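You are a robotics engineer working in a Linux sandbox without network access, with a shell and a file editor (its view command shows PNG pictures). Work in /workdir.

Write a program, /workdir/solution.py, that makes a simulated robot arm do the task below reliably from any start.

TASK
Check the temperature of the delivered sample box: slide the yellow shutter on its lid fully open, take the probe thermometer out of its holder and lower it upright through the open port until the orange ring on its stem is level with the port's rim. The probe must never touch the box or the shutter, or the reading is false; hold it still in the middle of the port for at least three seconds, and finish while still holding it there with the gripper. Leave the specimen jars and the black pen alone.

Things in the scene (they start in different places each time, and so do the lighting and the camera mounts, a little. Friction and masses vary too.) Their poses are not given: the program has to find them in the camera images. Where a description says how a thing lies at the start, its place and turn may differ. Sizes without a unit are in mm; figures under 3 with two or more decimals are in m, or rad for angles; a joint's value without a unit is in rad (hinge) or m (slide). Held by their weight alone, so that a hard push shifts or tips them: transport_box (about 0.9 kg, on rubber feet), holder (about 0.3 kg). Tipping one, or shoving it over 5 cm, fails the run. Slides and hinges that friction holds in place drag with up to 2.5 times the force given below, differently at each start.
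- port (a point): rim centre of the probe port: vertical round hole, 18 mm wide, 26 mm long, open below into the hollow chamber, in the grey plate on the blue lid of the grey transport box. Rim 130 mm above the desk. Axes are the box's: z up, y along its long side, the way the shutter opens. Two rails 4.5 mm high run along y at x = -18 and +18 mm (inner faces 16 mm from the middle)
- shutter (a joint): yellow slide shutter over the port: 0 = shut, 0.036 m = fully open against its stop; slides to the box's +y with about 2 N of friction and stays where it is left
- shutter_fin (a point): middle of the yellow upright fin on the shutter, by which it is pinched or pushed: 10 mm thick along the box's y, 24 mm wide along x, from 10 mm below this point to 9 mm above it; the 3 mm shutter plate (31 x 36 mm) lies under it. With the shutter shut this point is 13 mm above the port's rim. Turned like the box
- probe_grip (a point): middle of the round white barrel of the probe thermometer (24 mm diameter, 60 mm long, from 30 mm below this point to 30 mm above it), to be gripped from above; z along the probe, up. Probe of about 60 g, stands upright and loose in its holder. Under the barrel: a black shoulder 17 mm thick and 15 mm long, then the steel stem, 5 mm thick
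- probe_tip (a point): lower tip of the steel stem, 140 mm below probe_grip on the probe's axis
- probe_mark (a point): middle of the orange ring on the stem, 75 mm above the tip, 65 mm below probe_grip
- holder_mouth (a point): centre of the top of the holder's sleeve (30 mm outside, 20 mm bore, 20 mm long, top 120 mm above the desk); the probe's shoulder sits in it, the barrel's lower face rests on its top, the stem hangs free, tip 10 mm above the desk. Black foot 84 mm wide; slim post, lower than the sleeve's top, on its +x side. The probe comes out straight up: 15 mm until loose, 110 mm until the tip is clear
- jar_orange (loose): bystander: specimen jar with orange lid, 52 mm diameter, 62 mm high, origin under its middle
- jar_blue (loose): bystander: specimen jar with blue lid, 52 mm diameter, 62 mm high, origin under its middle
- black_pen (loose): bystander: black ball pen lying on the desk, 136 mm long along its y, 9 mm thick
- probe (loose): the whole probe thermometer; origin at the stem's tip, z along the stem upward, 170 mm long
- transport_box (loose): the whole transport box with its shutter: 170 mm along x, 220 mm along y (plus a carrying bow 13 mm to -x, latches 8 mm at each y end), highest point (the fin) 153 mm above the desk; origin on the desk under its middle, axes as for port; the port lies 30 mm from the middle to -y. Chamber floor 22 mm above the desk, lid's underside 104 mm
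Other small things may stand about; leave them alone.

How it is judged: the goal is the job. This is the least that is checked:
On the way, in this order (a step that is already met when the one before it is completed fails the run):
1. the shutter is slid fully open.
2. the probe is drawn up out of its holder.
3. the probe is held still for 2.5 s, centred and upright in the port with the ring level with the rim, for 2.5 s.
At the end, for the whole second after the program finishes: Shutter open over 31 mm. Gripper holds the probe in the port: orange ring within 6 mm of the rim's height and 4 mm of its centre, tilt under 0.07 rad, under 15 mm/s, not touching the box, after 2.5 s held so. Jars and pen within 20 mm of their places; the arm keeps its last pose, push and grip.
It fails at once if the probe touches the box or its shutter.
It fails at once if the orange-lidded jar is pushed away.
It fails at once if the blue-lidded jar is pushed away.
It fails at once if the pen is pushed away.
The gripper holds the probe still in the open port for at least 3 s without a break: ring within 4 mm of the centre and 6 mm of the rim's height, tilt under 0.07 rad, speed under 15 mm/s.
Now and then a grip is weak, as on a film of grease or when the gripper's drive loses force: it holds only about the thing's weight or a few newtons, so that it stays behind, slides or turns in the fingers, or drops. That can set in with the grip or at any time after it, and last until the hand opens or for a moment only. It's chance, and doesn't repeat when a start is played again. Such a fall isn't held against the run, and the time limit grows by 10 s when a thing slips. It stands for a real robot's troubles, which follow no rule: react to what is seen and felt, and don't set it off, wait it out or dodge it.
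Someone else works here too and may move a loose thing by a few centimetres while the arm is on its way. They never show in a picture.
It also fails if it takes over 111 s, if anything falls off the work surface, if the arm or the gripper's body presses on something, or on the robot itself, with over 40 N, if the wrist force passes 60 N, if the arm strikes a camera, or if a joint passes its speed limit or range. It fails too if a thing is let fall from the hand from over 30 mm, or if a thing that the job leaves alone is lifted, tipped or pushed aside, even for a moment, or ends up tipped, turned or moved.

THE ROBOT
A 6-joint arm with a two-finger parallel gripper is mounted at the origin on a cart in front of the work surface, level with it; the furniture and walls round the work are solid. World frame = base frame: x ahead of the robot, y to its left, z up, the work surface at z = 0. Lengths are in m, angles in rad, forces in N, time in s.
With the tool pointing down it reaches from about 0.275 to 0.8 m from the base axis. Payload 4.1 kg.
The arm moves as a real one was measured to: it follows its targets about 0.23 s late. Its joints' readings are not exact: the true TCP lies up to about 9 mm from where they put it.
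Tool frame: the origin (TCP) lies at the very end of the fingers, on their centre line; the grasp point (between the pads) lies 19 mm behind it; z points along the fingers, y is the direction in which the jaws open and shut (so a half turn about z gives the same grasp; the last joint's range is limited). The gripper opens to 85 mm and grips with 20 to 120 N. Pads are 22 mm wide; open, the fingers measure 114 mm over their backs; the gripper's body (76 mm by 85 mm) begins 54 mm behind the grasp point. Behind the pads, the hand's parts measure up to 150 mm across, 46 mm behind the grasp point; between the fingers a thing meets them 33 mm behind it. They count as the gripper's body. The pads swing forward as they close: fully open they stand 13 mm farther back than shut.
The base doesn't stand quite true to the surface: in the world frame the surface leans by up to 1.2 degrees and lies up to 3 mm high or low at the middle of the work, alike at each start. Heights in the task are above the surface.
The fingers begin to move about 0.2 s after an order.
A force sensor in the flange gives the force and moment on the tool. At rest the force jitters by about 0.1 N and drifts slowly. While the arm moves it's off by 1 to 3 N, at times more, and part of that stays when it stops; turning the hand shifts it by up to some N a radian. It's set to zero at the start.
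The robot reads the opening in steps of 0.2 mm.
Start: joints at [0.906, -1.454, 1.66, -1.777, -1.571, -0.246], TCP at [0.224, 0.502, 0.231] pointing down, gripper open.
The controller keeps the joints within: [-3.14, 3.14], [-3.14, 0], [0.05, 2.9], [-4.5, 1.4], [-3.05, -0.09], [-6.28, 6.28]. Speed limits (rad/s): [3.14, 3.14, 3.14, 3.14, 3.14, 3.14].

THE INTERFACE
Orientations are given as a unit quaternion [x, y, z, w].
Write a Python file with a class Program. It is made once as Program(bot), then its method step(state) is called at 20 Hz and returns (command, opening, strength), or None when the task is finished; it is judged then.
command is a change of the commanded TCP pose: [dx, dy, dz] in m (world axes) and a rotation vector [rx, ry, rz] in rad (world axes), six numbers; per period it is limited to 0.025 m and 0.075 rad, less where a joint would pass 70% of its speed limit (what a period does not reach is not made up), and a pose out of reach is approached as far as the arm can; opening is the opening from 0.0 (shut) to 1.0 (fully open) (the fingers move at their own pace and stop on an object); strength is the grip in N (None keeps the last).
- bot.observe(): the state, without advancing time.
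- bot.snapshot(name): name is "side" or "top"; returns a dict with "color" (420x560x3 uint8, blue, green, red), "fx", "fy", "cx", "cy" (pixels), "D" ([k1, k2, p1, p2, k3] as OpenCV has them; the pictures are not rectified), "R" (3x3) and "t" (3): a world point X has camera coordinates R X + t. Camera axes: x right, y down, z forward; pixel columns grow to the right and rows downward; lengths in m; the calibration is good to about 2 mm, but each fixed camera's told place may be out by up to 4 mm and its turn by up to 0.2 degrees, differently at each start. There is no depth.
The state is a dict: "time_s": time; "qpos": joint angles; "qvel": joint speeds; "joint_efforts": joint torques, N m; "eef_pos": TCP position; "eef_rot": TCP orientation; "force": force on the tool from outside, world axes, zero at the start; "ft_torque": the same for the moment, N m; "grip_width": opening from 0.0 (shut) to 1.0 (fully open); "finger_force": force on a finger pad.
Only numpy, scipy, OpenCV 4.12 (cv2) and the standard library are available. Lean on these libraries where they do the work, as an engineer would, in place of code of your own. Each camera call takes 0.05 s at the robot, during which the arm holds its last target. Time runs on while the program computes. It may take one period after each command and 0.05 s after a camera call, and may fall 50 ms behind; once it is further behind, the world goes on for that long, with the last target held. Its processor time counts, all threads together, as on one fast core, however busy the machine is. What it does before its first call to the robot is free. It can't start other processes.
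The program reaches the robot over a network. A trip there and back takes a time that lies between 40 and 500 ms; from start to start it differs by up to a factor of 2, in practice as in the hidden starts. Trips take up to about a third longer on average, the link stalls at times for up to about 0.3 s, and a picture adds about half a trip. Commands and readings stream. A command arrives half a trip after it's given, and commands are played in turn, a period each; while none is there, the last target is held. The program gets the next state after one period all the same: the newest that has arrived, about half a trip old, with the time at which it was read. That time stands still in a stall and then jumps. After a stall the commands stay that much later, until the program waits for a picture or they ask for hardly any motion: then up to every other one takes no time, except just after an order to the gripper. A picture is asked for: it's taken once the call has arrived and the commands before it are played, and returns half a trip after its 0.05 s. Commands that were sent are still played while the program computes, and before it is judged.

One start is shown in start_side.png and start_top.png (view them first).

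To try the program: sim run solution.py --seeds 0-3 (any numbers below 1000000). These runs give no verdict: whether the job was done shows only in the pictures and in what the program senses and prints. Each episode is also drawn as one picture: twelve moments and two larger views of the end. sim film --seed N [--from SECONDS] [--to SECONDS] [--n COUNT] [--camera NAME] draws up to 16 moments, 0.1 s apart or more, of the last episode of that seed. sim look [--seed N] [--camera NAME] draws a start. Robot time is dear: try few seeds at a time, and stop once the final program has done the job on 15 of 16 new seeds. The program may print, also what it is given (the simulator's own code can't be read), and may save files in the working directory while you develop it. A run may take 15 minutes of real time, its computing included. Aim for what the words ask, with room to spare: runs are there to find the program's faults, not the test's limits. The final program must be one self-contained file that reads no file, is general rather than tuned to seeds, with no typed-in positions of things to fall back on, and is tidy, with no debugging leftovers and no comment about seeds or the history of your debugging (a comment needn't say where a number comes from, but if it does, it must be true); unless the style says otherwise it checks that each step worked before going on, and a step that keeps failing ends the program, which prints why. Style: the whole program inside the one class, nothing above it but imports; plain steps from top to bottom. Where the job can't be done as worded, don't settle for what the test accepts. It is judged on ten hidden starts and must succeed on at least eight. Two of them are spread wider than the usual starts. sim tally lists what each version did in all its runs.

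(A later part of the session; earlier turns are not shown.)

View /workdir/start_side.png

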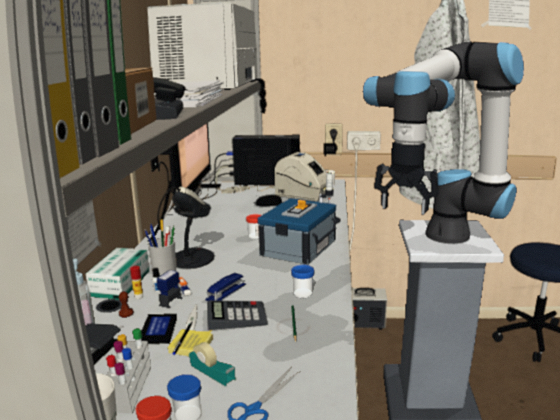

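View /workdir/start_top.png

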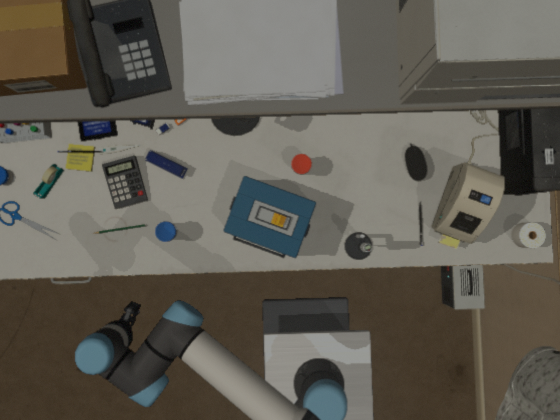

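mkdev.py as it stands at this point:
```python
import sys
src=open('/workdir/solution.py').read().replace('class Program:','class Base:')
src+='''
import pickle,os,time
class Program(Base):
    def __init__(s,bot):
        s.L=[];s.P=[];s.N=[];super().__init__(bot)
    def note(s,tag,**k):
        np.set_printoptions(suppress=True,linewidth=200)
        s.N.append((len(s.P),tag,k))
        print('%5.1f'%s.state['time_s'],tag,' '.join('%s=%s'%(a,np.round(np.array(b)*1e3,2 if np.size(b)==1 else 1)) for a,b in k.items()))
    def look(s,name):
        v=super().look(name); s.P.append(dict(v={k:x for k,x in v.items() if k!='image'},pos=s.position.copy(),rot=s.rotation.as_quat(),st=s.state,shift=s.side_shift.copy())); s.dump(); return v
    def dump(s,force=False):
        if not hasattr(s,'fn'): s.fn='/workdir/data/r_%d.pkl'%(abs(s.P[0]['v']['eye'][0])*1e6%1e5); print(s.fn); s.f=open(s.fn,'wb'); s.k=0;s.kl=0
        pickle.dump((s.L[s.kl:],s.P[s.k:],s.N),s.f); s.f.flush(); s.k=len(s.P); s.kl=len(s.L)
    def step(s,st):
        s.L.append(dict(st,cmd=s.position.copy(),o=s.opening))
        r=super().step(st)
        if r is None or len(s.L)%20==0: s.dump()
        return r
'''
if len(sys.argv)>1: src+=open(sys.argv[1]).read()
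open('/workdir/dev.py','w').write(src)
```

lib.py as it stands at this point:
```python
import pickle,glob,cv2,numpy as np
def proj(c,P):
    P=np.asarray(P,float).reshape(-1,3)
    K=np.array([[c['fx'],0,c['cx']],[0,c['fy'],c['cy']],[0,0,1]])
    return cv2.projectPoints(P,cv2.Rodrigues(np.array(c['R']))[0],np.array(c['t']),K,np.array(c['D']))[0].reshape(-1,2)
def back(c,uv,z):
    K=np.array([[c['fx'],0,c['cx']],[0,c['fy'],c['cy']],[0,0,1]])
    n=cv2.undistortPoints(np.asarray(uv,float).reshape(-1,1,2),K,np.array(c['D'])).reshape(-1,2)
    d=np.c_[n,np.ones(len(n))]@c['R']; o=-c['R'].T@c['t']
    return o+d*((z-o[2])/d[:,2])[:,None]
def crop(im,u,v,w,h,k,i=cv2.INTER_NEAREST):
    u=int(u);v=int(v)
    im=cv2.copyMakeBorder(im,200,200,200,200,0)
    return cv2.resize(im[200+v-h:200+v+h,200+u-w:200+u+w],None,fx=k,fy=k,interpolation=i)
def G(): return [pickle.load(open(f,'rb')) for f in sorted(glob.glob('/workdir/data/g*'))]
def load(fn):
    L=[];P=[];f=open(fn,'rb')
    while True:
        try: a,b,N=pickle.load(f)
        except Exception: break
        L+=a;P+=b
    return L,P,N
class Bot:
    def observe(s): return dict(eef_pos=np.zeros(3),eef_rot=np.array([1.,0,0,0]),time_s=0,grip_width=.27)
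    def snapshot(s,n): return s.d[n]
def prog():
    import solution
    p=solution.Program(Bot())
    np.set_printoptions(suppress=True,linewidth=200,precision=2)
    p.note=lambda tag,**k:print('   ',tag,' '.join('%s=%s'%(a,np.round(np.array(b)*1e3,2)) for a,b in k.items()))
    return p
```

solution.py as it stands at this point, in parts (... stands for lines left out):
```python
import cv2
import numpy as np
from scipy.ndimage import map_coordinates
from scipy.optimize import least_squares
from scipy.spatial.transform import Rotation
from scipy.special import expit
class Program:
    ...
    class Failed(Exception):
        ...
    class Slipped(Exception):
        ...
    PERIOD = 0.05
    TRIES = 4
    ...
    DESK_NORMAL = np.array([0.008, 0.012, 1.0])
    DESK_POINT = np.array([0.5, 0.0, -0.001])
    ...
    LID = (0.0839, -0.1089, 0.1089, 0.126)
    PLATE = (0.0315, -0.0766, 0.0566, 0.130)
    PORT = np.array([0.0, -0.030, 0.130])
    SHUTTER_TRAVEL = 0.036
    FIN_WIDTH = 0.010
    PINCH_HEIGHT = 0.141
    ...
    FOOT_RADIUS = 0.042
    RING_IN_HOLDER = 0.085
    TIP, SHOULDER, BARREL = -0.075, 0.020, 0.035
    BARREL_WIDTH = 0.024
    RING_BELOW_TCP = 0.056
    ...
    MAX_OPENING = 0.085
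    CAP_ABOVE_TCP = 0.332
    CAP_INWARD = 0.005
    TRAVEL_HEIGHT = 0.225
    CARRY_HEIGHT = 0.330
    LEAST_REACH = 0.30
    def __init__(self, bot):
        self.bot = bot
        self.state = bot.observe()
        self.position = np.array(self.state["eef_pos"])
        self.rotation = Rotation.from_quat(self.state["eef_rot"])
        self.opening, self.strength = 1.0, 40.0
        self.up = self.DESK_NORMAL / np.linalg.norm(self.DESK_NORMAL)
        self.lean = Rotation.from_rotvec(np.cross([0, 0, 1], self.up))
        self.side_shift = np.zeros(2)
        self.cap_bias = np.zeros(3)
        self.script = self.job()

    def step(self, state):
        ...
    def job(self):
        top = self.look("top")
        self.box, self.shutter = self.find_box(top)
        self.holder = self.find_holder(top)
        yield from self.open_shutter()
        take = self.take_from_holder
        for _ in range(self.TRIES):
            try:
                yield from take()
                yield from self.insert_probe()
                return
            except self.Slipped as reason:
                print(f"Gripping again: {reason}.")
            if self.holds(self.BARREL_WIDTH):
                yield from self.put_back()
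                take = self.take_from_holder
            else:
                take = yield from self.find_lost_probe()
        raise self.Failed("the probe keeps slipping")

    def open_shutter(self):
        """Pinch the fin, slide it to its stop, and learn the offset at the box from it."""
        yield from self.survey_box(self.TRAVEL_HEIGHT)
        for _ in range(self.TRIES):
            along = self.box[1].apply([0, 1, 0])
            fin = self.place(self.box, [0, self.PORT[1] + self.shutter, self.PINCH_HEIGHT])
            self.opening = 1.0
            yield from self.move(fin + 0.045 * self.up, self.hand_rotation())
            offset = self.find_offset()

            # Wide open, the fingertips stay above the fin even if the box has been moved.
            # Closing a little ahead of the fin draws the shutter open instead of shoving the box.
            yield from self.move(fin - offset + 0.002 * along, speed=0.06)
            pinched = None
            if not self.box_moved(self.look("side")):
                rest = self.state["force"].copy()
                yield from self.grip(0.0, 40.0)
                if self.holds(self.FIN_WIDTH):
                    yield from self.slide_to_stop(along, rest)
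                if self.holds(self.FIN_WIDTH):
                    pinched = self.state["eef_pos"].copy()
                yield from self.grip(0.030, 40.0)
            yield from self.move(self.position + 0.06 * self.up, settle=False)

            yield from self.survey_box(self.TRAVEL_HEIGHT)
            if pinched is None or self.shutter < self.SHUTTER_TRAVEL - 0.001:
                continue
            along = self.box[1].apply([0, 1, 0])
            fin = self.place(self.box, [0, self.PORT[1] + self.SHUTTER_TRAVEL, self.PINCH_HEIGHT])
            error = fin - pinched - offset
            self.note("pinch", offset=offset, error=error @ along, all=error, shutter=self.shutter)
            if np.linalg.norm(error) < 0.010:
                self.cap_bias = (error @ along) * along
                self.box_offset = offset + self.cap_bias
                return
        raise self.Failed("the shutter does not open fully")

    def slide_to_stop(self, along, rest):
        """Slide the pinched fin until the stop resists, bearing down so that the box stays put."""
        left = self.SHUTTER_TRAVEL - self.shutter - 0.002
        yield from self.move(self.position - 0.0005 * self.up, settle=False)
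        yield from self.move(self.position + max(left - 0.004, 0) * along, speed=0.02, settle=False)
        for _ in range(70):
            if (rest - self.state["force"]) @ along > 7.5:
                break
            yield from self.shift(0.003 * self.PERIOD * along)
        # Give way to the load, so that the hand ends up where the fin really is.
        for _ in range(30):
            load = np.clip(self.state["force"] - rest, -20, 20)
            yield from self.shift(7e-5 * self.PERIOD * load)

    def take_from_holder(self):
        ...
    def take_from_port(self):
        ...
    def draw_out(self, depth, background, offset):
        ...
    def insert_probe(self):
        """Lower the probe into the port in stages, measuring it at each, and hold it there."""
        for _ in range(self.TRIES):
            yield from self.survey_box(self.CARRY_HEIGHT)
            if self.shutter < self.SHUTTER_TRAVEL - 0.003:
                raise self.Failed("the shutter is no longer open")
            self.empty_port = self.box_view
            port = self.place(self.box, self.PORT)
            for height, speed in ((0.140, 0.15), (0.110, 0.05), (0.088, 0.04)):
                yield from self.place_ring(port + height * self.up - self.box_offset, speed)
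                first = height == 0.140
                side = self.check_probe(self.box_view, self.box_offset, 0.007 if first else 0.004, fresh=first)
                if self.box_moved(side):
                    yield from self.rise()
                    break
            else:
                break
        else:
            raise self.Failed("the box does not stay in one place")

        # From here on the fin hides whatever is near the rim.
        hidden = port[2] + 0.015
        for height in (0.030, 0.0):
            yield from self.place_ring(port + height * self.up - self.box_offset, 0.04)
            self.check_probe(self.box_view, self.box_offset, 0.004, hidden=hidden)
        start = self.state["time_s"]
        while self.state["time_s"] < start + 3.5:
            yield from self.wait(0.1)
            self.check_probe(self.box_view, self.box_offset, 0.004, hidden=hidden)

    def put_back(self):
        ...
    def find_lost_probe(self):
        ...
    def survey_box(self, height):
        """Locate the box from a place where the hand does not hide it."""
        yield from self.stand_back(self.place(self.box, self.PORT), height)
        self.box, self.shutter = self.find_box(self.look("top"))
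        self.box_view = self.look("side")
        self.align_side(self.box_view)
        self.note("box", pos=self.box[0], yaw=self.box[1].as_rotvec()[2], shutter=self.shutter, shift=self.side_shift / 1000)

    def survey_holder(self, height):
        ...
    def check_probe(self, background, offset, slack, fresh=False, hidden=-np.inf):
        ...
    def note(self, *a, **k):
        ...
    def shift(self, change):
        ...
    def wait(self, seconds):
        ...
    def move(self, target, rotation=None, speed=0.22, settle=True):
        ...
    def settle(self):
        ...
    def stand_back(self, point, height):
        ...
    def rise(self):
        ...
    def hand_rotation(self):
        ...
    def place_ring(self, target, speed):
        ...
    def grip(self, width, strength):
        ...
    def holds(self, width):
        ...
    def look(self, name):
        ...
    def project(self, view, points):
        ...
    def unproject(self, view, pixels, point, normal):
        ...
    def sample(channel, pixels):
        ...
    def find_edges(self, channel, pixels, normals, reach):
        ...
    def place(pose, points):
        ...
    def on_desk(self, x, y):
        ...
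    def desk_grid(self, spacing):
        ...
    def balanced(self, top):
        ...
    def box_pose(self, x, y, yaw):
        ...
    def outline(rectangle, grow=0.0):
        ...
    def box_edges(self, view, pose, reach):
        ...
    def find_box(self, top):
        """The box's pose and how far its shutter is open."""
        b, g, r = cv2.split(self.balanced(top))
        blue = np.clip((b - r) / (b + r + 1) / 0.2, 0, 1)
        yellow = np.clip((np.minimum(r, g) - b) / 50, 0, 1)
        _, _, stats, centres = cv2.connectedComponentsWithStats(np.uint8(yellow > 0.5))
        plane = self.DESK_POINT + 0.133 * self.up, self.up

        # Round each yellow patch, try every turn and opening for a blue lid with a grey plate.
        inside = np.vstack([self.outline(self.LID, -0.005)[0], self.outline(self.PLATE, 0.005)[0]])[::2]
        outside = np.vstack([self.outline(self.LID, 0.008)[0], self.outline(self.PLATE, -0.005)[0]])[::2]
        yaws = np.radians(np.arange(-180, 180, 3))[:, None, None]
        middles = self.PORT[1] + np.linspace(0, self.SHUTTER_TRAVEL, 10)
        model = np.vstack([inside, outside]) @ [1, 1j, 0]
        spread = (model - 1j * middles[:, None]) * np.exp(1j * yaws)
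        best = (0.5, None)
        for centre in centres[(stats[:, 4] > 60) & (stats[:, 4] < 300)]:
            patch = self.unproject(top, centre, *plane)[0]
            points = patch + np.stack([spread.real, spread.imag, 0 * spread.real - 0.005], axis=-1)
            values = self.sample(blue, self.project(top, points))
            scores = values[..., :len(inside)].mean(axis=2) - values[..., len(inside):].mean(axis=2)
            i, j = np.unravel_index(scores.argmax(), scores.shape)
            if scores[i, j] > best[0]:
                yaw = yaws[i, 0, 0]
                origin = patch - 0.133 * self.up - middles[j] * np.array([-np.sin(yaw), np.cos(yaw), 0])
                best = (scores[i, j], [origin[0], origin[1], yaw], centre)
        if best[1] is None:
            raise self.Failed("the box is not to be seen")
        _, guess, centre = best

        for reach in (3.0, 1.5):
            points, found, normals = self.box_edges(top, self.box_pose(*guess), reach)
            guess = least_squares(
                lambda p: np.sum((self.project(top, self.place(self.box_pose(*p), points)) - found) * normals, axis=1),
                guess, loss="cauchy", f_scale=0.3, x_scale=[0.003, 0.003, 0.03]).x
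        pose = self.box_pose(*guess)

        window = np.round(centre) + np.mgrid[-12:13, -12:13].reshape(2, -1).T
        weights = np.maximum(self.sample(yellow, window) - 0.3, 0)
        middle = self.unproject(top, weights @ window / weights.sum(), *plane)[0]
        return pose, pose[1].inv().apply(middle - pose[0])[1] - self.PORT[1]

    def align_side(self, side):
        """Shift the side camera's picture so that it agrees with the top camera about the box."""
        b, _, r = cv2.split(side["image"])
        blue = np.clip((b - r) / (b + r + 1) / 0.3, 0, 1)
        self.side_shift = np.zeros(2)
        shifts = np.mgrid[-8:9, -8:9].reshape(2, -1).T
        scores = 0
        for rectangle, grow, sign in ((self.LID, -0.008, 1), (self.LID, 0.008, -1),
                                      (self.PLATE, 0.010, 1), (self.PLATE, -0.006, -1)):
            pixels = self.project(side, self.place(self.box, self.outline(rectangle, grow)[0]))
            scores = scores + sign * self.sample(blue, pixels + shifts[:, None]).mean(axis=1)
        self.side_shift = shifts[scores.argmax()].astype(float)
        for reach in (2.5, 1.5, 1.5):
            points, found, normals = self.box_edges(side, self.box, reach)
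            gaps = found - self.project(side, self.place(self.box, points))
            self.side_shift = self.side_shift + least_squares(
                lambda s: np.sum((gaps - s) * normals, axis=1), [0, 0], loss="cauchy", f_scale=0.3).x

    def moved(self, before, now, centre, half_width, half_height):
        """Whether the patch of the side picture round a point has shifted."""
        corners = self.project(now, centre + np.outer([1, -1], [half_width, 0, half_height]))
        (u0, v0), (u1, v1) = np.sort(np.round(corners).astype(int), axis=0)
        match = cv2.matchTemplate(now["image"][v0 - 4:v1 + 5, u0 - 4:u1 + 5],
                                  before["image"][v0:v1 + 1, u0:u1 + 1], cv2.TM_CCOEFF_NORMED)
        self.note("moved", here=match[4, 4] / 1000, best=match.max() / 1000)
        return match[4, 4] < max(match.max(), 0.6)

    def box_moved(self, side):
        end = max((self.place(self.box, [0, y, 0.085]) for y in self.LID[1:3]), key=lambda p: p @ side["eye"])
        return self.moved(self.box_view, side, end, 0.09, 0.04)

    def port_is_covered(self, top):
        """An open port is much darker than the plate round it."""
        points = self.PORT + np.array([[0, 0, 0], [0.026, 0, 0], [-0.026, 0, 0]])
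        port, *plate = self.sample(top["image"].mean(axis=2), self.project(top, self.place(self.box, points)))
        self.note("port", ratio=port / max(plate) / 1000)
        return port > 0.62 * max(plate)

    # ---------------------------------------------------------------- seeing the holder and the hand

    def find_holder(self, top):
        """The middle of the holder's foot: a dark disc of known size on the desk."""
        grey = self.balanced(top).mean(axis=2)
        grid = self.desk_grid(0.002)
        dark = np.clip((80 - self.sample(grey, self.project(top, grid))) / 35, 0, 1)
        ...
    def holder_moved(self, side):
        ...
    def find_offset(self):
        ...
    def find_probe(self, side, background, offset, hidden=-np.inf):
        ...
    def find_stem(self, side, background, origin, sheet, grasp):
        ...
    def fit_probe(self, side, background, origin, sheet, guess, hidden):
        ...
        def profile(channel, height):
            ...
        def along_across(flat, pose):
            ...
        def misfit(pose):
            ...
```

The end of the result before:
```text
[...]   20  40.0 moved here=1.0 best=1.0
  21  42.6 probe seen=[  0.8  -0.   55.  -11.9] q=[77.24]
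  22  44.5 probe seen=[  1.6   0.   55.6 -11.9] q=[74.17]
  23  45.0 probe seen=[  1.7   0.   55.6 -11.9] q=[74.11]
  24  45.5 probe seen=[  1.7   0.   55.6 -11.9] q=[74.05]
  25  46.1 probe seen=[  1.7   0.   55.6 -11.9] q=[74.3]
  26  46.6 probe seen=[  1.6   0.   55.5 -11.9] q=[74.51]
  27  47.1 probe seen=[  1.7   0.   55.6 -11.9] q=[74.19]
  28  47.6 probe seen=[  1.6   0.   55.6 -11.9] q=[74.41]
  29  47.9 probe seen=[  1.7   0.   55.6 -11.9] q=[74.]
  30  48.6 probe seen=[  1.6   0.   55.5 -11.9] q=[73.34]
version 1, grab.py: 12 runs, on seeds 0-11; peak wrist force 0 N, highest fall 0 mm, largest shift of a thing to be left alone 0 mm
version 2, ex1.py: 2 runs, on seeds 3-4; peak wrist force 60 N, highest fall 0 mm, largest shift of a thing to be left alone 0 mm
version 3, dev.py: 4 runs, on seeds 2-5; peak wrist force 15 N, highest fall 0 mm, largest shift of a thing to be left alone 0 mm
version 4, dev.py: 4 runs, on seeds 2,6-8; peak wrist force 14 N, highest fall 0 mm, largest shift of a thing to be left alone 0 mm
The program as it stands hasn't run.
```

```bash
cd /workdir; cat > x_touch.py <<'E'
    def job(s):
        yield from super().job()
        p0=s.position.copy();res=[]
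        for d in ([0,1,0],[0,-1,0],[1,0,0],[-1,0,0]):
            d=s.box[1].apply(d)
            yield from s.move(p0+0.002*d)
            t0=s.state['ft_torque'].copy()
            for _ in range(110):
                if np.linalg.norm((s.state['ft_torque']-t0)[:2])>0.15: break
                yield from s.shift(0.0001*d)
            res.append((s.state['eef_pos']-p0)@d); print('wall',round(res[-1]*1e3,2))
            yield from s.move(p0)
        print('TRUE CENTRE y %.2f x %.2f'%((res[0]-res[1])*500,(res[2]-res[3])*500))
E
python3 mkdev.py x_touch.py; sim run dev.py --seeds 3,9,10,11 > log5.txt 2>&1; grep -vE "moved here|foot|probe seen" log5.txt
python3 -c "
from lib import *
np.set_printoptions(suppress=True)
L,P,N=load('data/r_66746.pkl')
for l in L[::4]:
    if 15<l['time_s']<25: print(round(l['time_s'],1),(l['eef_pos']*1e3).round(1),(l['cmd']*1e3).round(1),l['force'].round(1),round(l['grip_width']*85,1))
"
```

```text
seed 3: ran (72.87 s, 0.05 s of it while the program computed)
  peaks (forces smoothed over 0.04 s; joint_speed as a share of its limit): {'wrist_N': 9.47, 'joint_speed': 0.28}; upsets: ['transport_box was moved 25 mm at 3.3 s']
  printed:
    /workdir/data/r_92301.pkl
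      4.5 box pos=[ 536.9 -138.     0.4] yaw=69.19 shutter=2.82 shift=[ 0.4 -1.8]
     21.5 box pos=[ 537.1 -136.2    0.3] yaw=66.73 shutter=36.0 shift=[ 0.4 -1.9]
     21.5 pinch offset=[-1.6 -6.5  3. ] error=-3.58 all=[ 0.5 -3.6 -0. ] shutter=36.0
     27.1 holder holder=[434.4  81.5  -1.5] offset=[-0.2 -9.7  1. ]
     37.6 box pos=[ 537.1 -136.2    0.3] yaw=66.35 shutter=36.0 shift=[ 0.4 -1.9]
    wall 7.11
    wall 6.06
    wall 6.39
    wall 6.99
    TRUE CENTRE y 0.53 x -0.30
    Done: the probe is held in the port.
seed 9: ran (79.92 s, 0.1 s of it while the program computed)
  peaks (forces smoothed over 0.04 s; joint_speed as a share of its limit): {'wrist_N': 8.65, 'joint_speed': 0.27}; upsets: ['transport_box was moved 22 mm at 8.4 s']
  printed:
    /workdir/data/r_64213.pkl
      4.4 box pos=[ 571.1 -137.3    0.1] yaw=221.91 shutter=4.28 shift=[-0.4  2. ]
     11.9 box pos=[ 552.1 -148.1    0.4] yaw=222.14 shutter=4.39 shift=[-0.5  2. ]
     28.4 box pos=[ 551.7 -144.7    0.3] yaw=219.05 shutter=36.08 shift=[-0.5  1.9]
     28.4 pinch offset=[ 4.1 -2.3  0.3] error=-2.01 all=[ 0.8 -1.9 -0.1] shutter=36.08
     34.4 holder holder=[486.7 214.4  -3.5] offset=[ 7.8 -4.2 -1. ]
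     45.3 box pos=[ 551.7 -144.7    0.3] yaw=218.61 shutter=36.09 shift=[-0.5  1.9]
    wall 7.34
    wall 5.87
    wall 5.85
    wall 7.56
    TRUE CENTRE y 0.73 x -0.85
    Done: the probe is held in the port.
seed 10: ran (62.43 s, 0.07 s of it while the program computed)
  peaks (forces smoothed over 0.04 s; joint_speed as a share of its limit): {'wrist_N': 13.76, 'joint_speed': 0.28}
  printed:
    /workdir/data/r_80392.pkl
      3.2 box pos=[541.8 128.1  -2.9] yaw=-281.45 shutter=3.83 shift=[-0.2  0.5]
     16.4 box pos=[542.5 129.1  -2.9] yaw=-282.22 shutter=36.0 shift=[-0.2  0.5]
     16.4 pinch offset=[ 0.5 -3.9 -0.3] error=1.74 all=[ 0.8  1.6 -0.1] shutter=36.0
     21.3 holder holder=[ 408.1 -206.9    2.2] offset=[-2.1  0.6 -0.2]
     30.7 box pos=[542.6 129.   -2.9] yaw=-282.36 shutter=36.04 shift=[-0.2  0.5]
    wall 6.62
    wall 6.61
    wall 6.32
    wall 7.02
    TRUE CENTRE y 0.01 x -0.35
    Done: the probe is held in the port.
seed 11: ran (68.97 s, 0.08 s of it while the program computed)
  peaks (forces smoothed over 0.04 s; joint_speed as a share of its limit): {'wrist_N': 13.32, 'joint_speed': 0.26}
  printed:
    /workdir/data/r_69687.pkl
      3.3 box pos=[556.6 182.3  -3.6] yaw=-377.47 shutter=1.82 shift=[-4.7 -0.9]
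     19.6 box pos=[557.5 183.4  -3.7] yaw=-378.65 shutter=36.43 shift=[-4.8 -0.9]
     19.6 pinch offset=[-1.5 -2.7 -0.3] error=-4.18 all=[-1.3 -4.   0.1] shutter=36.43
     25.1 holder holder=[ 454.1 -150.2    1.2] offset=[-4.7 -5.7  0. ]
     35.1 box pos=[557.5 183.3  -3.7] yaw=-378.47 shutter=36.43 shift=[-4.8 -0.9]
    wall 6.54
    wall 6.71
    wall 6.05
    wall 7.3
    TRUE CENTRE y -0.08 x -0.63
    Done: the probe is held in the port.
seed 3 drawn, picture: /workdir/pics/film_26_3.png
seed 9 drawn, picture: /workdir/pics/film_26_9.png
seed 10 drawn, picture: /workdir/pics/film_26_10.png
seed 11 drawn, picture: /workdir/pics/film_26_11.png
4 run
15.2 [554.8 175.5 146.7] [554.8 176.9 136.9] [-1.9  6.2 -0.2] 84.9
15.4 [554.7 176.6 139.2] [554.8 176.9 136.9] [-2.9  6.4 -0.6] 84.9
15.6 [554.7 176.8 137.3] [554.8 176.9 136.9] [-2.4  6.  -0.2] 84.9
16.2 [554.8 176.9 136.9] [554.8 176.9 136.9] [-2.5  5.7 -0.2] 84.9
16.4 [554.8 176.9 136.9] [554.8 176.9 136.9] [-2.5  5.6  0.2] 84.9
16.6 [554.7 176.9 136.9] [554.8 176.9 136.9] [-2.3  6.1  0. ] 68.4
16.8 [554.8 176.9 136.9] [554.8 176.9 136.9] [-2.6  6.  -0.2] 39.8
17.1 [554.8 176.8 137. ] [554.8 176.9 136.9] [-3.   4.8  3.1] 8.4
17.2 [554.8 176.8 137. ] [554.8 176.9 136.9] [-2.9  4.9  1. ] 8.4
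17.4 [554.8 176.8 137. ] [554.8 176.9 136.9] [-3.   4.9  1.7] 8.4
17.6 [554.8 176.8 137. ] [554.7 176.9 136.5] [-3.1  4.9  1.4] 8.4
17.9 [554.8 176.8 137. ] [554.6 177.7 136.4] [-2.9  5.   1.6] 8.4
18.1 [554.8 176.8 137. ] [553.8 180.8 136.4] [-3.5  4.8  3.1] 8.4
18.2 [554.9 176.9 136.9] [552.7 185.5 136.3] [-4.7  2.6  5.7] 8.4
18.4 [554.5 178.3 136.9] [551.4 191.1 136.3] [-4.8  1.   6.9] 8.4
18.6 [553.7 181.8 136.8] [550.1 196.6 136.2] [-5.3  0.6  6.8] 8.4
18.8 [552.6 186.2 136.8] [549.  201.3 136.2] [-6.1  1.2  6.9] 8.4
19.0 [551.3 191.8 136.7] [548.3 204.4 136.1] [-6.7  0.1  7.3] 8.4
19.2 [550.3 196.  136.7] [548.1 205.4 136.1] [-7.4  0.6  7.1] 8.4
19.4 [549.  201.5 136.6] [547.9 206.  136.1] [-7.4  0.8  8.2] 8.4
19.6 [548.4 203.8 136.6] [547.8 206.5 136.1] [-7.8  1.6  7.8] 8.4
19.9 [548.1 205.1 136.6] [547.7 207.1 136.1] [-7.5  1.   7.6] 8.4
20.1 [547.9 205.8 136.5] [547.5 207.7 136.1] [-8.6  1.1  7.1] 8.4
20.2 [547.8 206.2 136.5] [547.4 208.3 136.1] [-8.4  0.4  7.7] 8.4
20.4 [547.6 206.9 136.5] [547.3 208.9 136.1] [-8.2 -0.1  7.6] 8.4
20.6 [547.5 207.5 136.5] [547.1 209.5 136.1] [-7.8  0.3  7.4] 8.4
20.8 [547.4 208.1 136.5] [547.  210.1 136.1] [-8.2  0.5  7.8] 8.4
21.0 [547.2 208.7 136.5] [546.9 210.6 136.1] [-8.4  0.5  7.7] 8.4
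21.2 [547.1 209.2 136.5] [546.7 211.2 136.1] [-7.9  0.2  7.8] 8.4
21.4 [546.9 209.9 136.5] [546.6 211.8 136.1] [-8.   0.5  7.5] 8.4
21.6 [546.8 210.4 136.5] [546.4 212.4 136.1] [-8.2  0.3  7.2] 8.4
21.8 [546.8 210.9 136.5] [546.3 213.  136.1] [-5.5 -0.7  6.6] 8.4
22.0 [546.8 211.4 136.5] [546.2 213.6 136.1] [-4.  -1.3  5.4] 8.4
22.2 [546.8 212.  136.5] [546.  214.1 136. ] [-2.8 -0.8  5. ] 8.4
22.4 [546.7 212.6 136.5] [545.9 214.7 136. ] [-1.7 -0.3  4.4] 8.4
22.6 [546.6 213.1 136.5] [545.8 215.3 136. ] [-1.3 -0.6  4. ] 8.4
22.8 [546.4 213.7 136.5] [545.7 215.4 136.1] [-1.7 -0.8  4.3] 8.4
23.0 [546.3 214.3 136.5] [545.7 215.3 136.1] [-1.7 -0.3  4.1] 8.4
23.2 [546.2 214.7 136.5] [545.8 215.2 136.2] [-1.3 -0.2  4.3] 8.4
23.4 [546.2 214.7 136.5] [545.8 215.1 136.3] [-1.5  0.6  3.7] 8.4
23.6 [546.2 214.7 136.5] [545.8 215.1 136.3] [-0.9  0.8  2.6] 8.4
23.8 [546.2 214.7 136.5] [545.8 215.  136.4] [-0.6  1.3  1.9] 8.4
24.0 [546.2 214.6 136.5] [545.8 214.9 136.4] [-0.4  2.1  1.9] 8.4
24.2 [546.2 214.6 136.5] [545.9 214.9 136.4] [-0.5  2.3  1.2] 8.4
24.4 [546.2 214.6 136.6] [545.9 214.9 136.4] [-0.5  2.5  0.9] 8.4
24.6 [546.2 214.6 136.6] [545.9 214.9 136.4] [-0.4  2.9  0.9] 8.4
24.8 [545.9 214.8 136.4] [545.9 214.9 136.4] [-3.1  5.4  0.2] 28.8
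```

```bash
cd /workdir; sed -i 's/self.position - 0.0005 \* self.up/self.position - 0.0008 * self.up/' solution.py
cat > x_fault.py <<'E'
    done=False
    def mode(s):
        return MODE
    def draw_out(s,depth,bg,off):
        if not s.done and MODE=='behind':
            s.done=True;g=super().draw_out(depth,bg,off)
            for c in g:
                if c[2]>0: s.opening=.5
                yield c
        elif not s.done and MODE=='slid':
            s.done=True;r=s.rotation;s.in_hand=[np.array([0,0,depth,0.])]
            g=s.position+0.019*s.up+0.016*s.up; r2=r*Rotation.from_rotvec([0,.12,0])
            yield from s.move(g+r2.apply([0,0,.019]),r2)
            yield from s.grip(0,80)
            yield from s.move(s.position+.17*s.up,speed=.1)
            yield from s.move(g+.17*s.up+r.apply([0,0,.019]),r)
            s.check_probe(bg,off,slack=.008,fresh=True)
        else: yield from super().draw_out(depth,bg,off)
    def place_ring(s,t,speed):
        yield from super().place_ring(t,speed)
        h=t[2]+s.box_offset[2]-s.place(s.box,s.PORT)[2]
        if not s.done and MODE=='port' and h<.04:
            s.done=True; yield from s.grip(.04,40)
        if not s.done and MODE=='hold' and h<.01:
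            s.done=True; s.in_hand=[a-[0,0,.007,0] for a in s.in_hand]
E
i=12; for m in behind slid port hold; do python3 mkdev.py x_fault.py; echo "MODE='$m'" >> dev.py; cp dev.py dev_$m.py; sim run dev_$m.py --seeds $i > log_$m.txt 2>&1; i=$((i+1)); echo == $m; grep -vE "foot" log_$m.txt; done
```

```text
== behind
seed 12: ran (63.77 s, 0.05 s of it while the program computed)
  peaks (forces smoothed over 0.04 s; joint_speed as a share of its limit): {'wrist_N': 16.86, 'joint_speed': 0.34}
  printed:
    /workdir/data/r_73571.pkl
      4.4 box pos=[ 461.3 -182.5    1.5] yaw=-258.26 shutter=1.26 shift=[-0.9 -1. ]
      8.7 moved here=1.0 best=1.0
     19.3 box pos=[ 462.1 -181.4    1.5] yaw=-259.56 shutter=36.11 shift=[-0.9 -1. ]
     19.3 pinch offset=[-3.1  0.1  0.3] error=-1.41 all=[ 0.1 -1.5 -0.1] shutter=36.11
     25.2 holder holder=[515.3 297.2  -4.7] offset=[ 2.1 -3.6 -0. ]
     25.2 moved here=1.0 best=1.0
     28.0 moved here=1.0 best=1.0
    Gripping again: the probe is not in the fingers.
     34.7 moved here=0.98 best=0.98
     38.3 holder holder=[515.5 297.8  -4.7] offset=[ 1.8 -3.4  0. ]
     38.3 moved here=1.0 best=1.0
     41.0 moved here=1.0 best=1.0
     45.4 probe seen=[-2.1 -0.  57.4  0.6] q=[77.9 78.2]
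     49.0 box pos=[ 462.1 -181.4    1.5] yaw=-259.51 shutter=36.09 shift=[-0.9 -1. ]
     51.3 probe seen=[-2.1 -0.  57.3 10.8] q=[57.7 58.1]
     51.3 moved here=0.99 best=0.99
     52.9 probe seen=[-1.4  0.  58.4 11.3] q=[72.8 72.5]
     52.9 moved here=0.99 best=0.99
     54.4 probe seen=[-1.4  0.  58.1 11.1] q=[65.9 68.5]
     54.4 moved here=0.99 best=0.99
     56.8 probe seen=[-1.  -0.  58.5 11. ] q=[69.11]
     58.5 probe seen=[-1.3  0.  58.6 11. ] q=[78.41]
     59.0 probe seen=[-1.3 -0.  58.6 11. ] q=[78.78]
     59.4 probe seen=[-1.3  0.  58.6 11. ] q=[79.07]
     59.9 probe seen=[-1.3  0.  58.5 11. ] q=[79.6]
     60.3 probe seen=[-1.3  0.  58.7 11. ] q=[79.35]
     60.7 probe seen=[-1.3  0.  58.6 11. ] q=[79.36]
     61.1 probe seen=[-1.3  0.  58.6 11. ] q=[79.63]
     61.6 probe seen=[-1.3  0.  58.7 11. ] q=[78.75]
     62.0 probe seen=[-1.3  0.  58.6 11. ] q=[79.39]
    Done: the probe is held in the port.
seed 12 drawn, picture: /workdir/pics/film_27_12.png
1 run
== slid
seed 13: ran (71.91 s, 0.05 s of it while the program computed)
  peaks (forces smoothed over 0.04 s; joint_speed as a share of its limit): {'wrist_N': 16.77, 'joint_speed': 0.3}; upsets: ['transport_box was moved 32 mm at 2.9 s']
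  printed:
    /workdir/data/r_91527.pkl
      3.9 box pos=[ 482.8 -111.3    0.5] yaw=-190.78 shutter=2.15 shift=[ 1.3 -0.8]
      8.0 moved here=1.0 best=1.0
     18.6 box pos=[ 483.7 -109.6    0.4] yaw=-193.23 shutter=36.2 shift=[ 1.3 -0.8]
     18.6 pinch offset=[-0.6 -3.2  1.2] error=-1.5 all=[ 0.  -1.5 -0. ] shutter=36.2
     24.0 holder holder=[573.  244.   -4.5] offset=[ 3.  -5.8  1.6]
     24.0 moved here=1.0 best=1.0
     26.6 moved here=1.0 best=1.0
     32.5 probe seen=[-12.6  -0.   71.5 122.1] q=[12.8 75.9]
     32.5 probe seen=[-12.7  -0.   71.5 122.4] q=[-9.7 76.7]
    Gripping again: the probe has moved in the fingers.
     37.2 probe seen=[-12.7   0.   72.1 130.5] q=[79.1 79.3]
     38.6 probe seen=[-12.6  -0.   71.2 115.8] q=[81.3 81.5]
     47.4 holder holder=[573.1 244.   -4.5] offset=[ 2.9 -5.6  1.5]
     47.4 moved here=1.0 best=1.0
     50.1 moved here=1.0 best=1.0
     54.3 probe seen=[-0.3  0.  57.1  5.2] q=[76.8 77.3]
     57.4 box pos=[ 483.7 -109.5    0.4] yaw=-193.78 shutter=36.16 shift=[ 1.4 -0.8]
     59.4 probe seen=[ 0.7 -0.  57.6 20.7] q=[71.5 71.9]
     59.4 moved here=1.0 best=1.0
     61.0 probe seen=[ 0.1 -0.  57.6  3.2] q=[61.2 61.1]
     61.0 moved here=1.0 best=1.0
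     62.4 probe seen=[ 0.4  0.  56.6 -2.8] q=[64.8 64.7]
     62.4 moved here=1.0 best=1.0
     64.8 probe seen=[ 0.8 -0.  57.3  7. ] q=[83.95]
     66.5 probe seen=[ 1.3 -0.  57.8  7. ] q=[74.1]
     66.9 probe seen=[ 1.3 -0.  57.9  7. ] q=[73.46]
     67.3 probe seen=[ 1.3 -0.  57.9  7. ] q=[74.4]
     67.7 probe seen=[ 1.2  0.  57.9  7. ] q=[74.36]
     68.1 probe seen=[ 1.3 -0.  58.   7. ] q=[73.08]
     68.5 probe seen=[ 1.2 -0.  57.9  7. ] q=[74.45]
     69.0 probe seen=[ 1.3 -0.  57.8  7. ] q=[75.6]
     69.4 probe seen=[ 1.3 -0.  57.9  7. ] q=[74.67]
     69.8 probe seen=[ 1.3 -0.  58.   7. ] q=[75.27]
     70.2 probe seen=[ 1.3 -0.  57.8  7. ] q=[74.18]
    Done: the probe is held in the port.
seed 13 drawn, picture: /workdir/pics/film_28_13.png
1 run
== port
seed 14: ran (57.14 s, 0.05 s of it while the program computed)
  peaks (forces smoothed over 0.04 s; joint_speed as a share of its limit): {'wrist_N': 12.37, 'joint_speed': 0.25}
  printed:
    /workdir/data/r_67717.pkl
      4.0 box pos=[559.1 -15.9  -1.3] yaw=291.19 shutter=3.72 shift=[-1.4  0.3]
      9.1 moved here=0.95 best=0.95
     20.2 box pos=[558.9 -14.1  -1.3] yaw=288.29 shutter=35.82 shift=[-1.6  0. ]
     20.2 pinch offset=[-3.5 -0.7  2.4] error=-1.53 all=[ 0.7 -1.4 -0. ] shutter=35.82
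     26.2 holder holder=[609.7 257.   -5. ] offset=[-1.1 -2.5  1.9]
     26.2 moved here=1.0 best=1.0
     29.4 moved here=0.99 best=0.99
     34.1 probe seen=[-0.1  0.  56.3  5.1] q=[78.6 78.3]
     37.1 box pos=[559.  -14.2  -1.3] yaw=286.94 shutter=35.65 shift=[-1.8 -0.2]
     39.6 probe seen=[-2.  -0.  58.5  6.1] q=[77.7 77.9]
     39.6 moved here=0.91 best=0.91
     42.0 box pos=[558.9 -14.2  -1.3] yaw=287.43 shutter=35.74 shift=[-1.9 -0.3]
     44.6 probe seen=[-1.5 -0.  58.6 -1.4] q=[75.3 75.5]
     44.6 moved here=0.91 best=0.91
     47.1 box pos=[559.  -14.2  -1.3] yaw=286.49 shutter=35.73 shift=[-1.8 -0.3]
     49.7 probe seen=[-1.  -0.  58.5  0.7] q=[76.2 76.3]
     49.7 moved here=0.91 best=0.91
     52.0 box pos=[558.9 -14.1  -1.3] yaw=286.97 shutter=35.58 shift=[-1.8 -0.2]
     54.7 probe seen=[-1.3  0.  58.5 -7.5] q=[77.5 77.6]
     54.7 moved here=0.91 best=0.91
    Stopped: the box does not stay in one place.
seed 14 drawn, picture: /workdir/pics/film_29_14.png
1 run
== hold
seed 15: ran (92.1 s)
  peaks (forces smoothed over 0.04 s; joint_speed as a share of its limit): {'wrist_N': 15.14, 'joint_speed': 0.25}
  printed:
    /workdir/data/r_70079.pkl
      3.4 box pos=[596.  123.3  -3.2] yaw=-361.61 shutter=4.69 shift=[ 0.8 -0.1]
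      8.7 moved here=1.0 best=1.0
     19.0 box pos=[596.8 124.2  -3.3] yaw=-362.56 shutter=36.08 shift=[ 0.8 -0.1]
     19.0 pinch offset=[-0.2 -3.1  0.8] error=0.34 all=[ 0.3  0.2 -0. ] shutter=36.08
     24.6 holder holder=[ 434.9 -105.4    0.8] offset=[-1.5 -1.   0.8]
     24.6 moved here=1.0 best=1.0
     27.9 moved here=1.0 best=1.0
     32.6 probe seen=[-0.9  0.  56.1  9.4] q=[67.5 67.5]
     35.0 box pos=[596.8 124.2  -3.3] yaw=-362.8 shutter=36.09 shift=[ 0.8 -0.1]
     37.9 probe seen=[ -0.4   0.   55.8 -13.1] q=[80.3 80.3]
     37.9 moved here=0.99 best=0.99
     39.7 probe seen=[ 0.2 -0.  55.8 -8.2] q=[71.9 71.9]
     39.7 moved here=0.99 best=0.99
     41.5 probe seen=[ 0.2  0.  55.8 -8. ] q=[71.2 71.2]
     41.5 moved here=1.0 best=1.0
     44.1 probe seen=[ 0.4 -0.  54.4 -9.8] q=[83.48]
     46.0 probe seen=[ 1.1 -0.  55.8 -9.8] q=[80.21]
     46.0 probe seen=[ 1.1  0.  55.8 -9.8] q=[79.84]
    Gripping again: the probe has moved in the fingers.
     53.6 probe seen=[-0.6 -0.  55.9  6. ] q=[59.9 59.5]
     55.3 probe seen=[ -0.9   0.   55.3 -17.7] q=[66.7 66.7]
     65.3 holder holder=[ 434.9 -105.5    0.8] offset=[-1.3 -0.9  0.9]
     65.3 moved here=1.0 best=1.0
     68.6 moved here=1.0 best=1.0
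     73.3 probe seen=[-1.1  0.  55.9 10.8] q=[67.7 67.7]
     75.9 box pos=[596.8 124.2  -3.3] yaw=-362.33 shutter=36.11 shift=[ 0.8 -0.1]
     78.4 probe seen=[-0.2  0.  55.8 -3.8] q=[82.3 81.7]
     78.4 moved here=0.99 best=0.99
     80.2 probe seen=[ 0.4 -0.  55.6 -7.1] q=[71.9 71.7]
     80.2 moved here=0.99 best=0.99
     82.0 probe seen=[ 0.4 -0.  55.7 -6.3] q=[70.4 70.4]
     82.0 moved here=1.0 best=1.0
     84.7 probe seen=[ 0.7  0.  54.3 -5.8] q=[83.63]
     86.6 probe seen=[ 1.1  0.  55.7 -5.8] q=[80.6]
     87.2 probe seen=[ 1.1  0.  55.7 -5.8] q=[80.66]
     87.8 probe seen=[ 1.1  0.  55.7 -5.8] q=[81.62]
     88.4 probe seen=[ 0.9  0.  55.8 -5.8] q=[81.16]
     89.0 probe seen=[ 0.9  0.  55.8 -5.8] q=[80.26]
     89.6 probe seen=[ 1.   0.  55.9 -5.8] q=[81.36]
     90.2 probe seen=[ 1.3  0.  55.8 -5.8] q=[81.79]
    Done: the probe is held in the port.
seed 15 drawn, picture: /workdir/pics/film_30_15.png
1 run
```

```bash
cd /workdir; python3 -c "
from lib import *
L,P,N=load('data/r_67717.pkl')
ns=[n for n,t,k in N if t=='box']
O=[];T=[]
for i in (ns[0]-1,ns[1]-1,ns[2]-1,ns[2]):
    v=P[i]['v'];u,w=proj(v,[.559,-.014,.14])[0];O.append(crop(v['color'],u,w,50,50,4,cv2.INTER_CUBIC))
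for i in (0,ns[0]-2,ns[1]-2,ns[2]-2):
    v=P[i]['v'];u,w=proj(v,[.53,-.014,.14])[0];T.append(crop(v['color'],u,w,66,66,3,cv2.INTER_CUBIC))
cv2.imwrite('s.png',np.vstack([np.hstack(O),cv2.resize(np.hstack(T),(1600,400))]))
"
```

View /workdir/s.png

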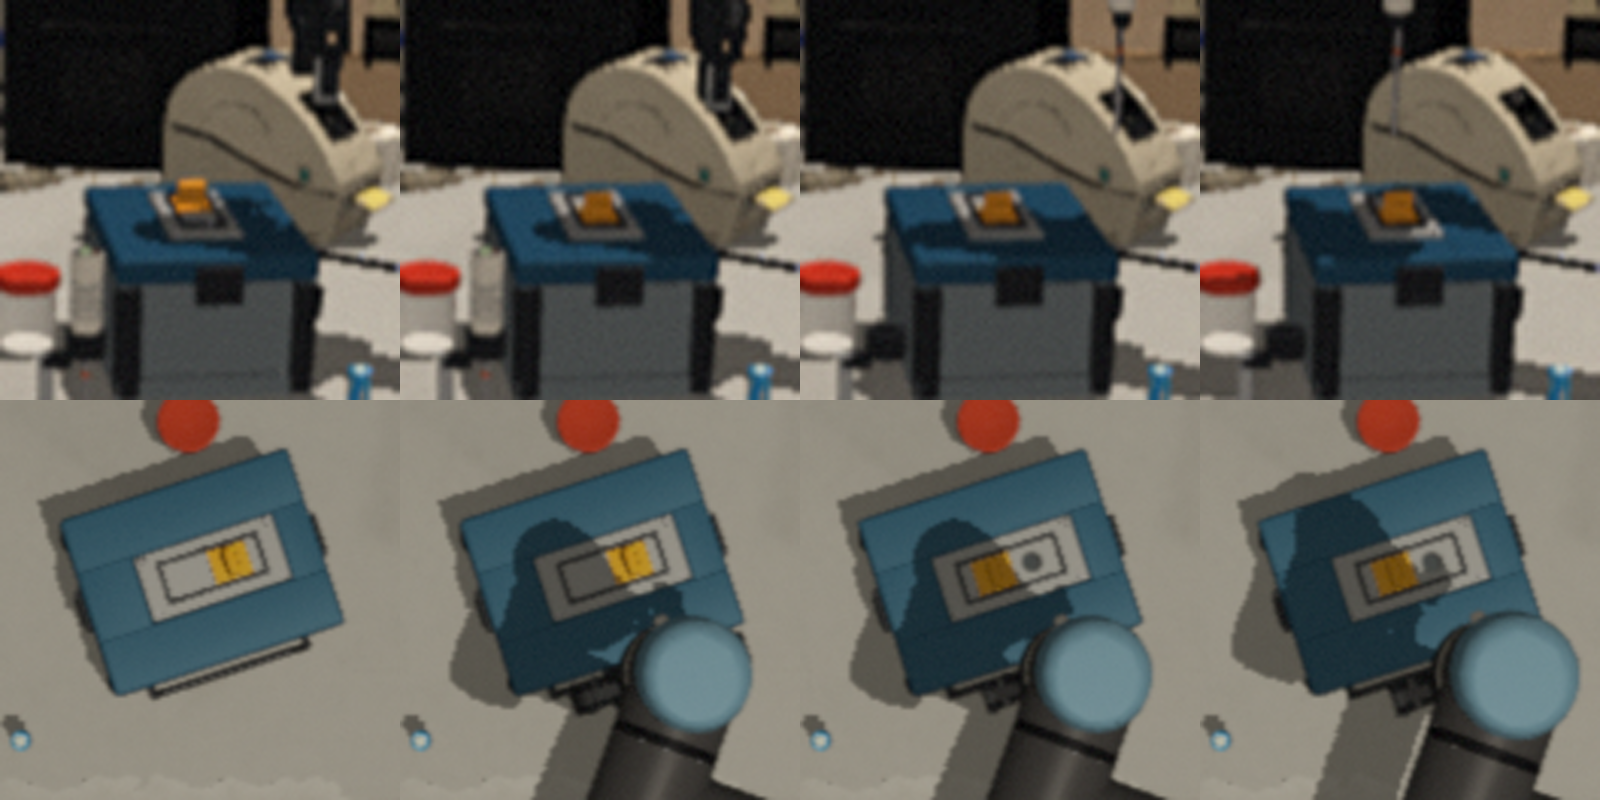

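```bash
cd /workdir; cat > edit2.py <<'E'
s=open('solution.py').read()
def between(a,b,new):
    global s
    i=s.index(a);j=s.index(b,i) if b else len(s);s=s[:i]+new+s[j:]
def rep(a,b):
    global s
    assert s.count(a)==1,a;s=s.replace(a,b)
between("    def moved(","    def box_moved",'''    def moved(self, before, now, centre, half_width, half_height):
        """Whether the edges in the patch of the side picture round a point have shifted or gone."""
        corners = self.project(now, centre + np.outer([1, -1], [half_width, 0, half_height]))
        (u0, v0), (u1, v1) = np.sort(np.round(corners).astype(int), axis=0)
        edges = []
        for view, border in ((now, 4), (before, 0)):
            patch = np.log(view["image"][v0 - border - 1:v1 + border + 2, u0 - border - 1:u1 + border + 2] + 20)
            slopes = [cv2.Sobel(patch, -1, *order)[1:-1, 1:-1] for order in ((1, 0), (0, 1))]
            edges.append([np.tanh(slope / 0.8) for slope in slopes])
        match = sum(cv2.matchTemplate(a, b, cv2.TM_CCORR_NORMED) for a, b in zip(*edges)) / 2
        self.note("moved", here=match[4, 4] / 1000, best=match.max() / 1000)
        return match[4, 4] < max(match.max() - 0.03, 0.45)

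''')
between("    def port_is_covered","    # ---------------------------------------------------------------- seeing the holder",'''    def port_is_taken(self, side):
        """Whether something as tall as the barrel now stands on the port."""
        points = self.place(self.box, self.PORT) + np.linspace(0.025, 0.055, 10)[:, None] * self.up
        change = np.linalg.norm(side["image"] - self.empty_port["image"], axis=2)
        self.note("port", change=self.sample(change, self.project(side, points)) / 1000)
        return np.median(self.sample(change, self.project(side, points))) > 10

''')
rep('''        yield from self.survey_box(self.TRAVEL_HEIGHT)
        if self.port_is_covered(self.look("top")):''','''        yield from self.survey_box(self.CARRY_HEIGHT)
        if self.port_is_taken(self.box_view):''')
rep('''                self.box_offset = offset + self.cap_bias
''','''                self.box_offset = offset + self.cap_bias
                self.empty_port = self.box_view
''')
rep("        self.align_side(self.box_view)\n","")
rep("        self.holder = self.find_holder(top)\n","        self.holder = self.find_holder(top)\n        self.align_side(self.look(\"side\"))\n")
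rep("        self.side_shift = np.zeros(2)\n        shifts","        shifts")
rep("self.SHUTTER_TRAVEL - 0.001:","self.SHUTTER_TRAVEL - 0.0015:")
rep("yellow = np.clip((np.minimum(r, g) - b) / 50, 0, 1)","yellow = np.clip((np.minimum(r, g) - b) / (np.minimum(r, g) + b + 10) / 0.3, 0, 1)")
open('solution.py','w').write(s)
E
python3 edit2.py; cat > t4.py <<'E'
from lib import *
p=prog();rec=[]
p.note=lambda tag,**k:rec.append((round(float(k['here'])*1e3,2),round(float(k['best'])*1e3,2))) if tag=='moved' else None
def V(d):
    p.bot.d={d['v']['name']:d['v']};p.side_shift=d['shift'];return p.look(d['v']['name'])
def sh(v,du,dv):
    v=dict(v);v['image']=cv2.warpAffine(v['image'],np.float32([[1,0,du],[0,1,dv]]),(560,420));return v
for f in sorted(glob.glob('data/r_*')):
    L,P,N=load(f);mode=None;out=[];shs=[]
    for n,tag,k in N:
        if tag=='box':
            p.box,s=p.find_box(V(P[n-2]));p.box_view=V(P[n-1]);mode='box';shs.append(round(s*1e3,1))
        if tag=='foot' and n>1 and P[n]['v']['name']=='side':
            p.holder=p.find_holder(V(P[n-1]));p.holder_view=V(P[n]);mode='holder'
        if tag=='moved':
            i=n-1 if P[n-1]['v']['name']=='side' else n-2
            fn=p.box_moved if mode=='box' else p.holder_moved
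            v=V(P[i]);a=fn(v);r=rec[-1];b=fn(sh(v,0,1.2));
            out.append('%s%s%.2f/%.2f[%.2f]'%(mode[0],'!' if a else '',*r,rec[-1][1]-rec[-1][0]))
    print(f[7:],[float(x) for x in shs],' '.join(out))
E
python3 t4.py
```

```text
64213.pkl [4.3, 4.5, 36.0, 36.1] b!0.31/0.55[0.29] b0.98/0.98[0.17] h0.99/0.99[0.22] h0.99/0.99[0.22] b0.97/0.97[0.16] b0.97/0.97[0.17] b0.97/0.97[0.17]
66746.pkl [0.8, 0.8, 35.9, 35.9] b!0.23/0.85[0.78] b0.94/0.94[0.16] h0.98/0.98[0.17] h0.99/0.99[0.17] b0.96/0.96[0.19] b0.96/0.96[0.19] b0.96/0.96[0.19]
67717.pkl [4.1, 36.4, 36.2, 36.2, 36.2, 36.2] b0.85/0.85[0.17] h0.97/0.97[0.19] h0.97/0.97[0.19] b0.76/0.76[0.13] b0.76/0.76[0.12] b0.77/0.77[0.13] b0.76/0.76[0.12]
67908.pkl [5.0, 36.2, 36.2] b0.94/0.94[0.21] h0.96/0.96[0.20] b0.93/0.93[0.23]
69687.pkl [1.5, 35.9, 35.9] b0.98/0.98[0.22] h1.00/1.00[0.24] h0.99/0.99[0.25] b0.97/0.97[0.21] b0.98/0.98[0.21] b0.98/0.98[0.21]
70079.pkl [4.7, 36.2, 36.2, 36.2] b0.94/0.94[0.16] h0.99/0.99[0.28] h0.98/0.98[0.28] b0.90/0.90[0.19] b0.90/0.90[0.19] b0.91/0.91[0.18] h0.98/0.98[0.27] h0.99/0.99[0.29] b0.90/0.90[0.18] b0.90/0.90[0.19] b0.91/0.91[0.18]
73571.pkl [1.3, 36.2, 36.2] b0.96/0.96[0.20] h0.98/0.98[0.13] h0.97/0.97[0.15] h1.00/1.00[0.20] h0.99/0.99[0.21] h0.98/0.98[0.21] b0.94/0.94[0.22] b0.94/0.94[0.21] b0.95/0.95[0.21]
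76569.pkl [4.8, 36.1, 36.1] b0.95/0.95[0.17] h0.99/0.99[0.23] h0.99/0.99[0.23] b0.95/0.95[0.17] b0.94/0.94[0.16] b0.94/0.94[0.16]
76854.pkl [3.2, 3.0, 35.8, 35.8] b!0.10/0.70[0.59] b0.97/0.97[0.19] h0.93/0.93[0.20] h0.93/0.93[0.17] b0.97/0.97[0.18] b0.97/0.97[0.18] b0.97/0.97[0.18]
80392.pkl [3.8, 36.0, 36.1] b0.96/0.96[0.17] h0.99/0.99[0.24] h1.00/1.00[0.23] b0.92/0.92[0.18] b0.93/0.93[0.18] b0.94/0.94[0.17]
91527.pkl [2.3, 36.2, 36.2] b0.96/0.96[0.15] h0.99/0.99[0.14] h0.98/0.98[0.13] h0.98/0.98[0.12] h0.98/0.98[0.13] b0.93/0.93[0.16] b0.94/0.94[0.16] b0.94/0.94[0.16]
92301.pkl [2.9, 35.9, 35.9] b0.95/0.95[0.19] h0.96/0.96[0.23] h0.95/0.95[0.23] b0.95/0.95[0.20] b0.95/0.95[0.22] b0.95/0.95[0.22]
93890.pkl [4.1, 36.0, 36.0] b0.95/0.95[0.14] h0.99/0.99[0.26] b0.95/0.95[0.14]
93922.pkl [2.3, 36.1, 36.0] b0.98/0.98[0.17] h0.97/0.97[0.18] h0.96/0.96[0.19] b0.97/0.97[0.17] b0.97/0.97[0.16] b0.98/0.98[0.17]
```

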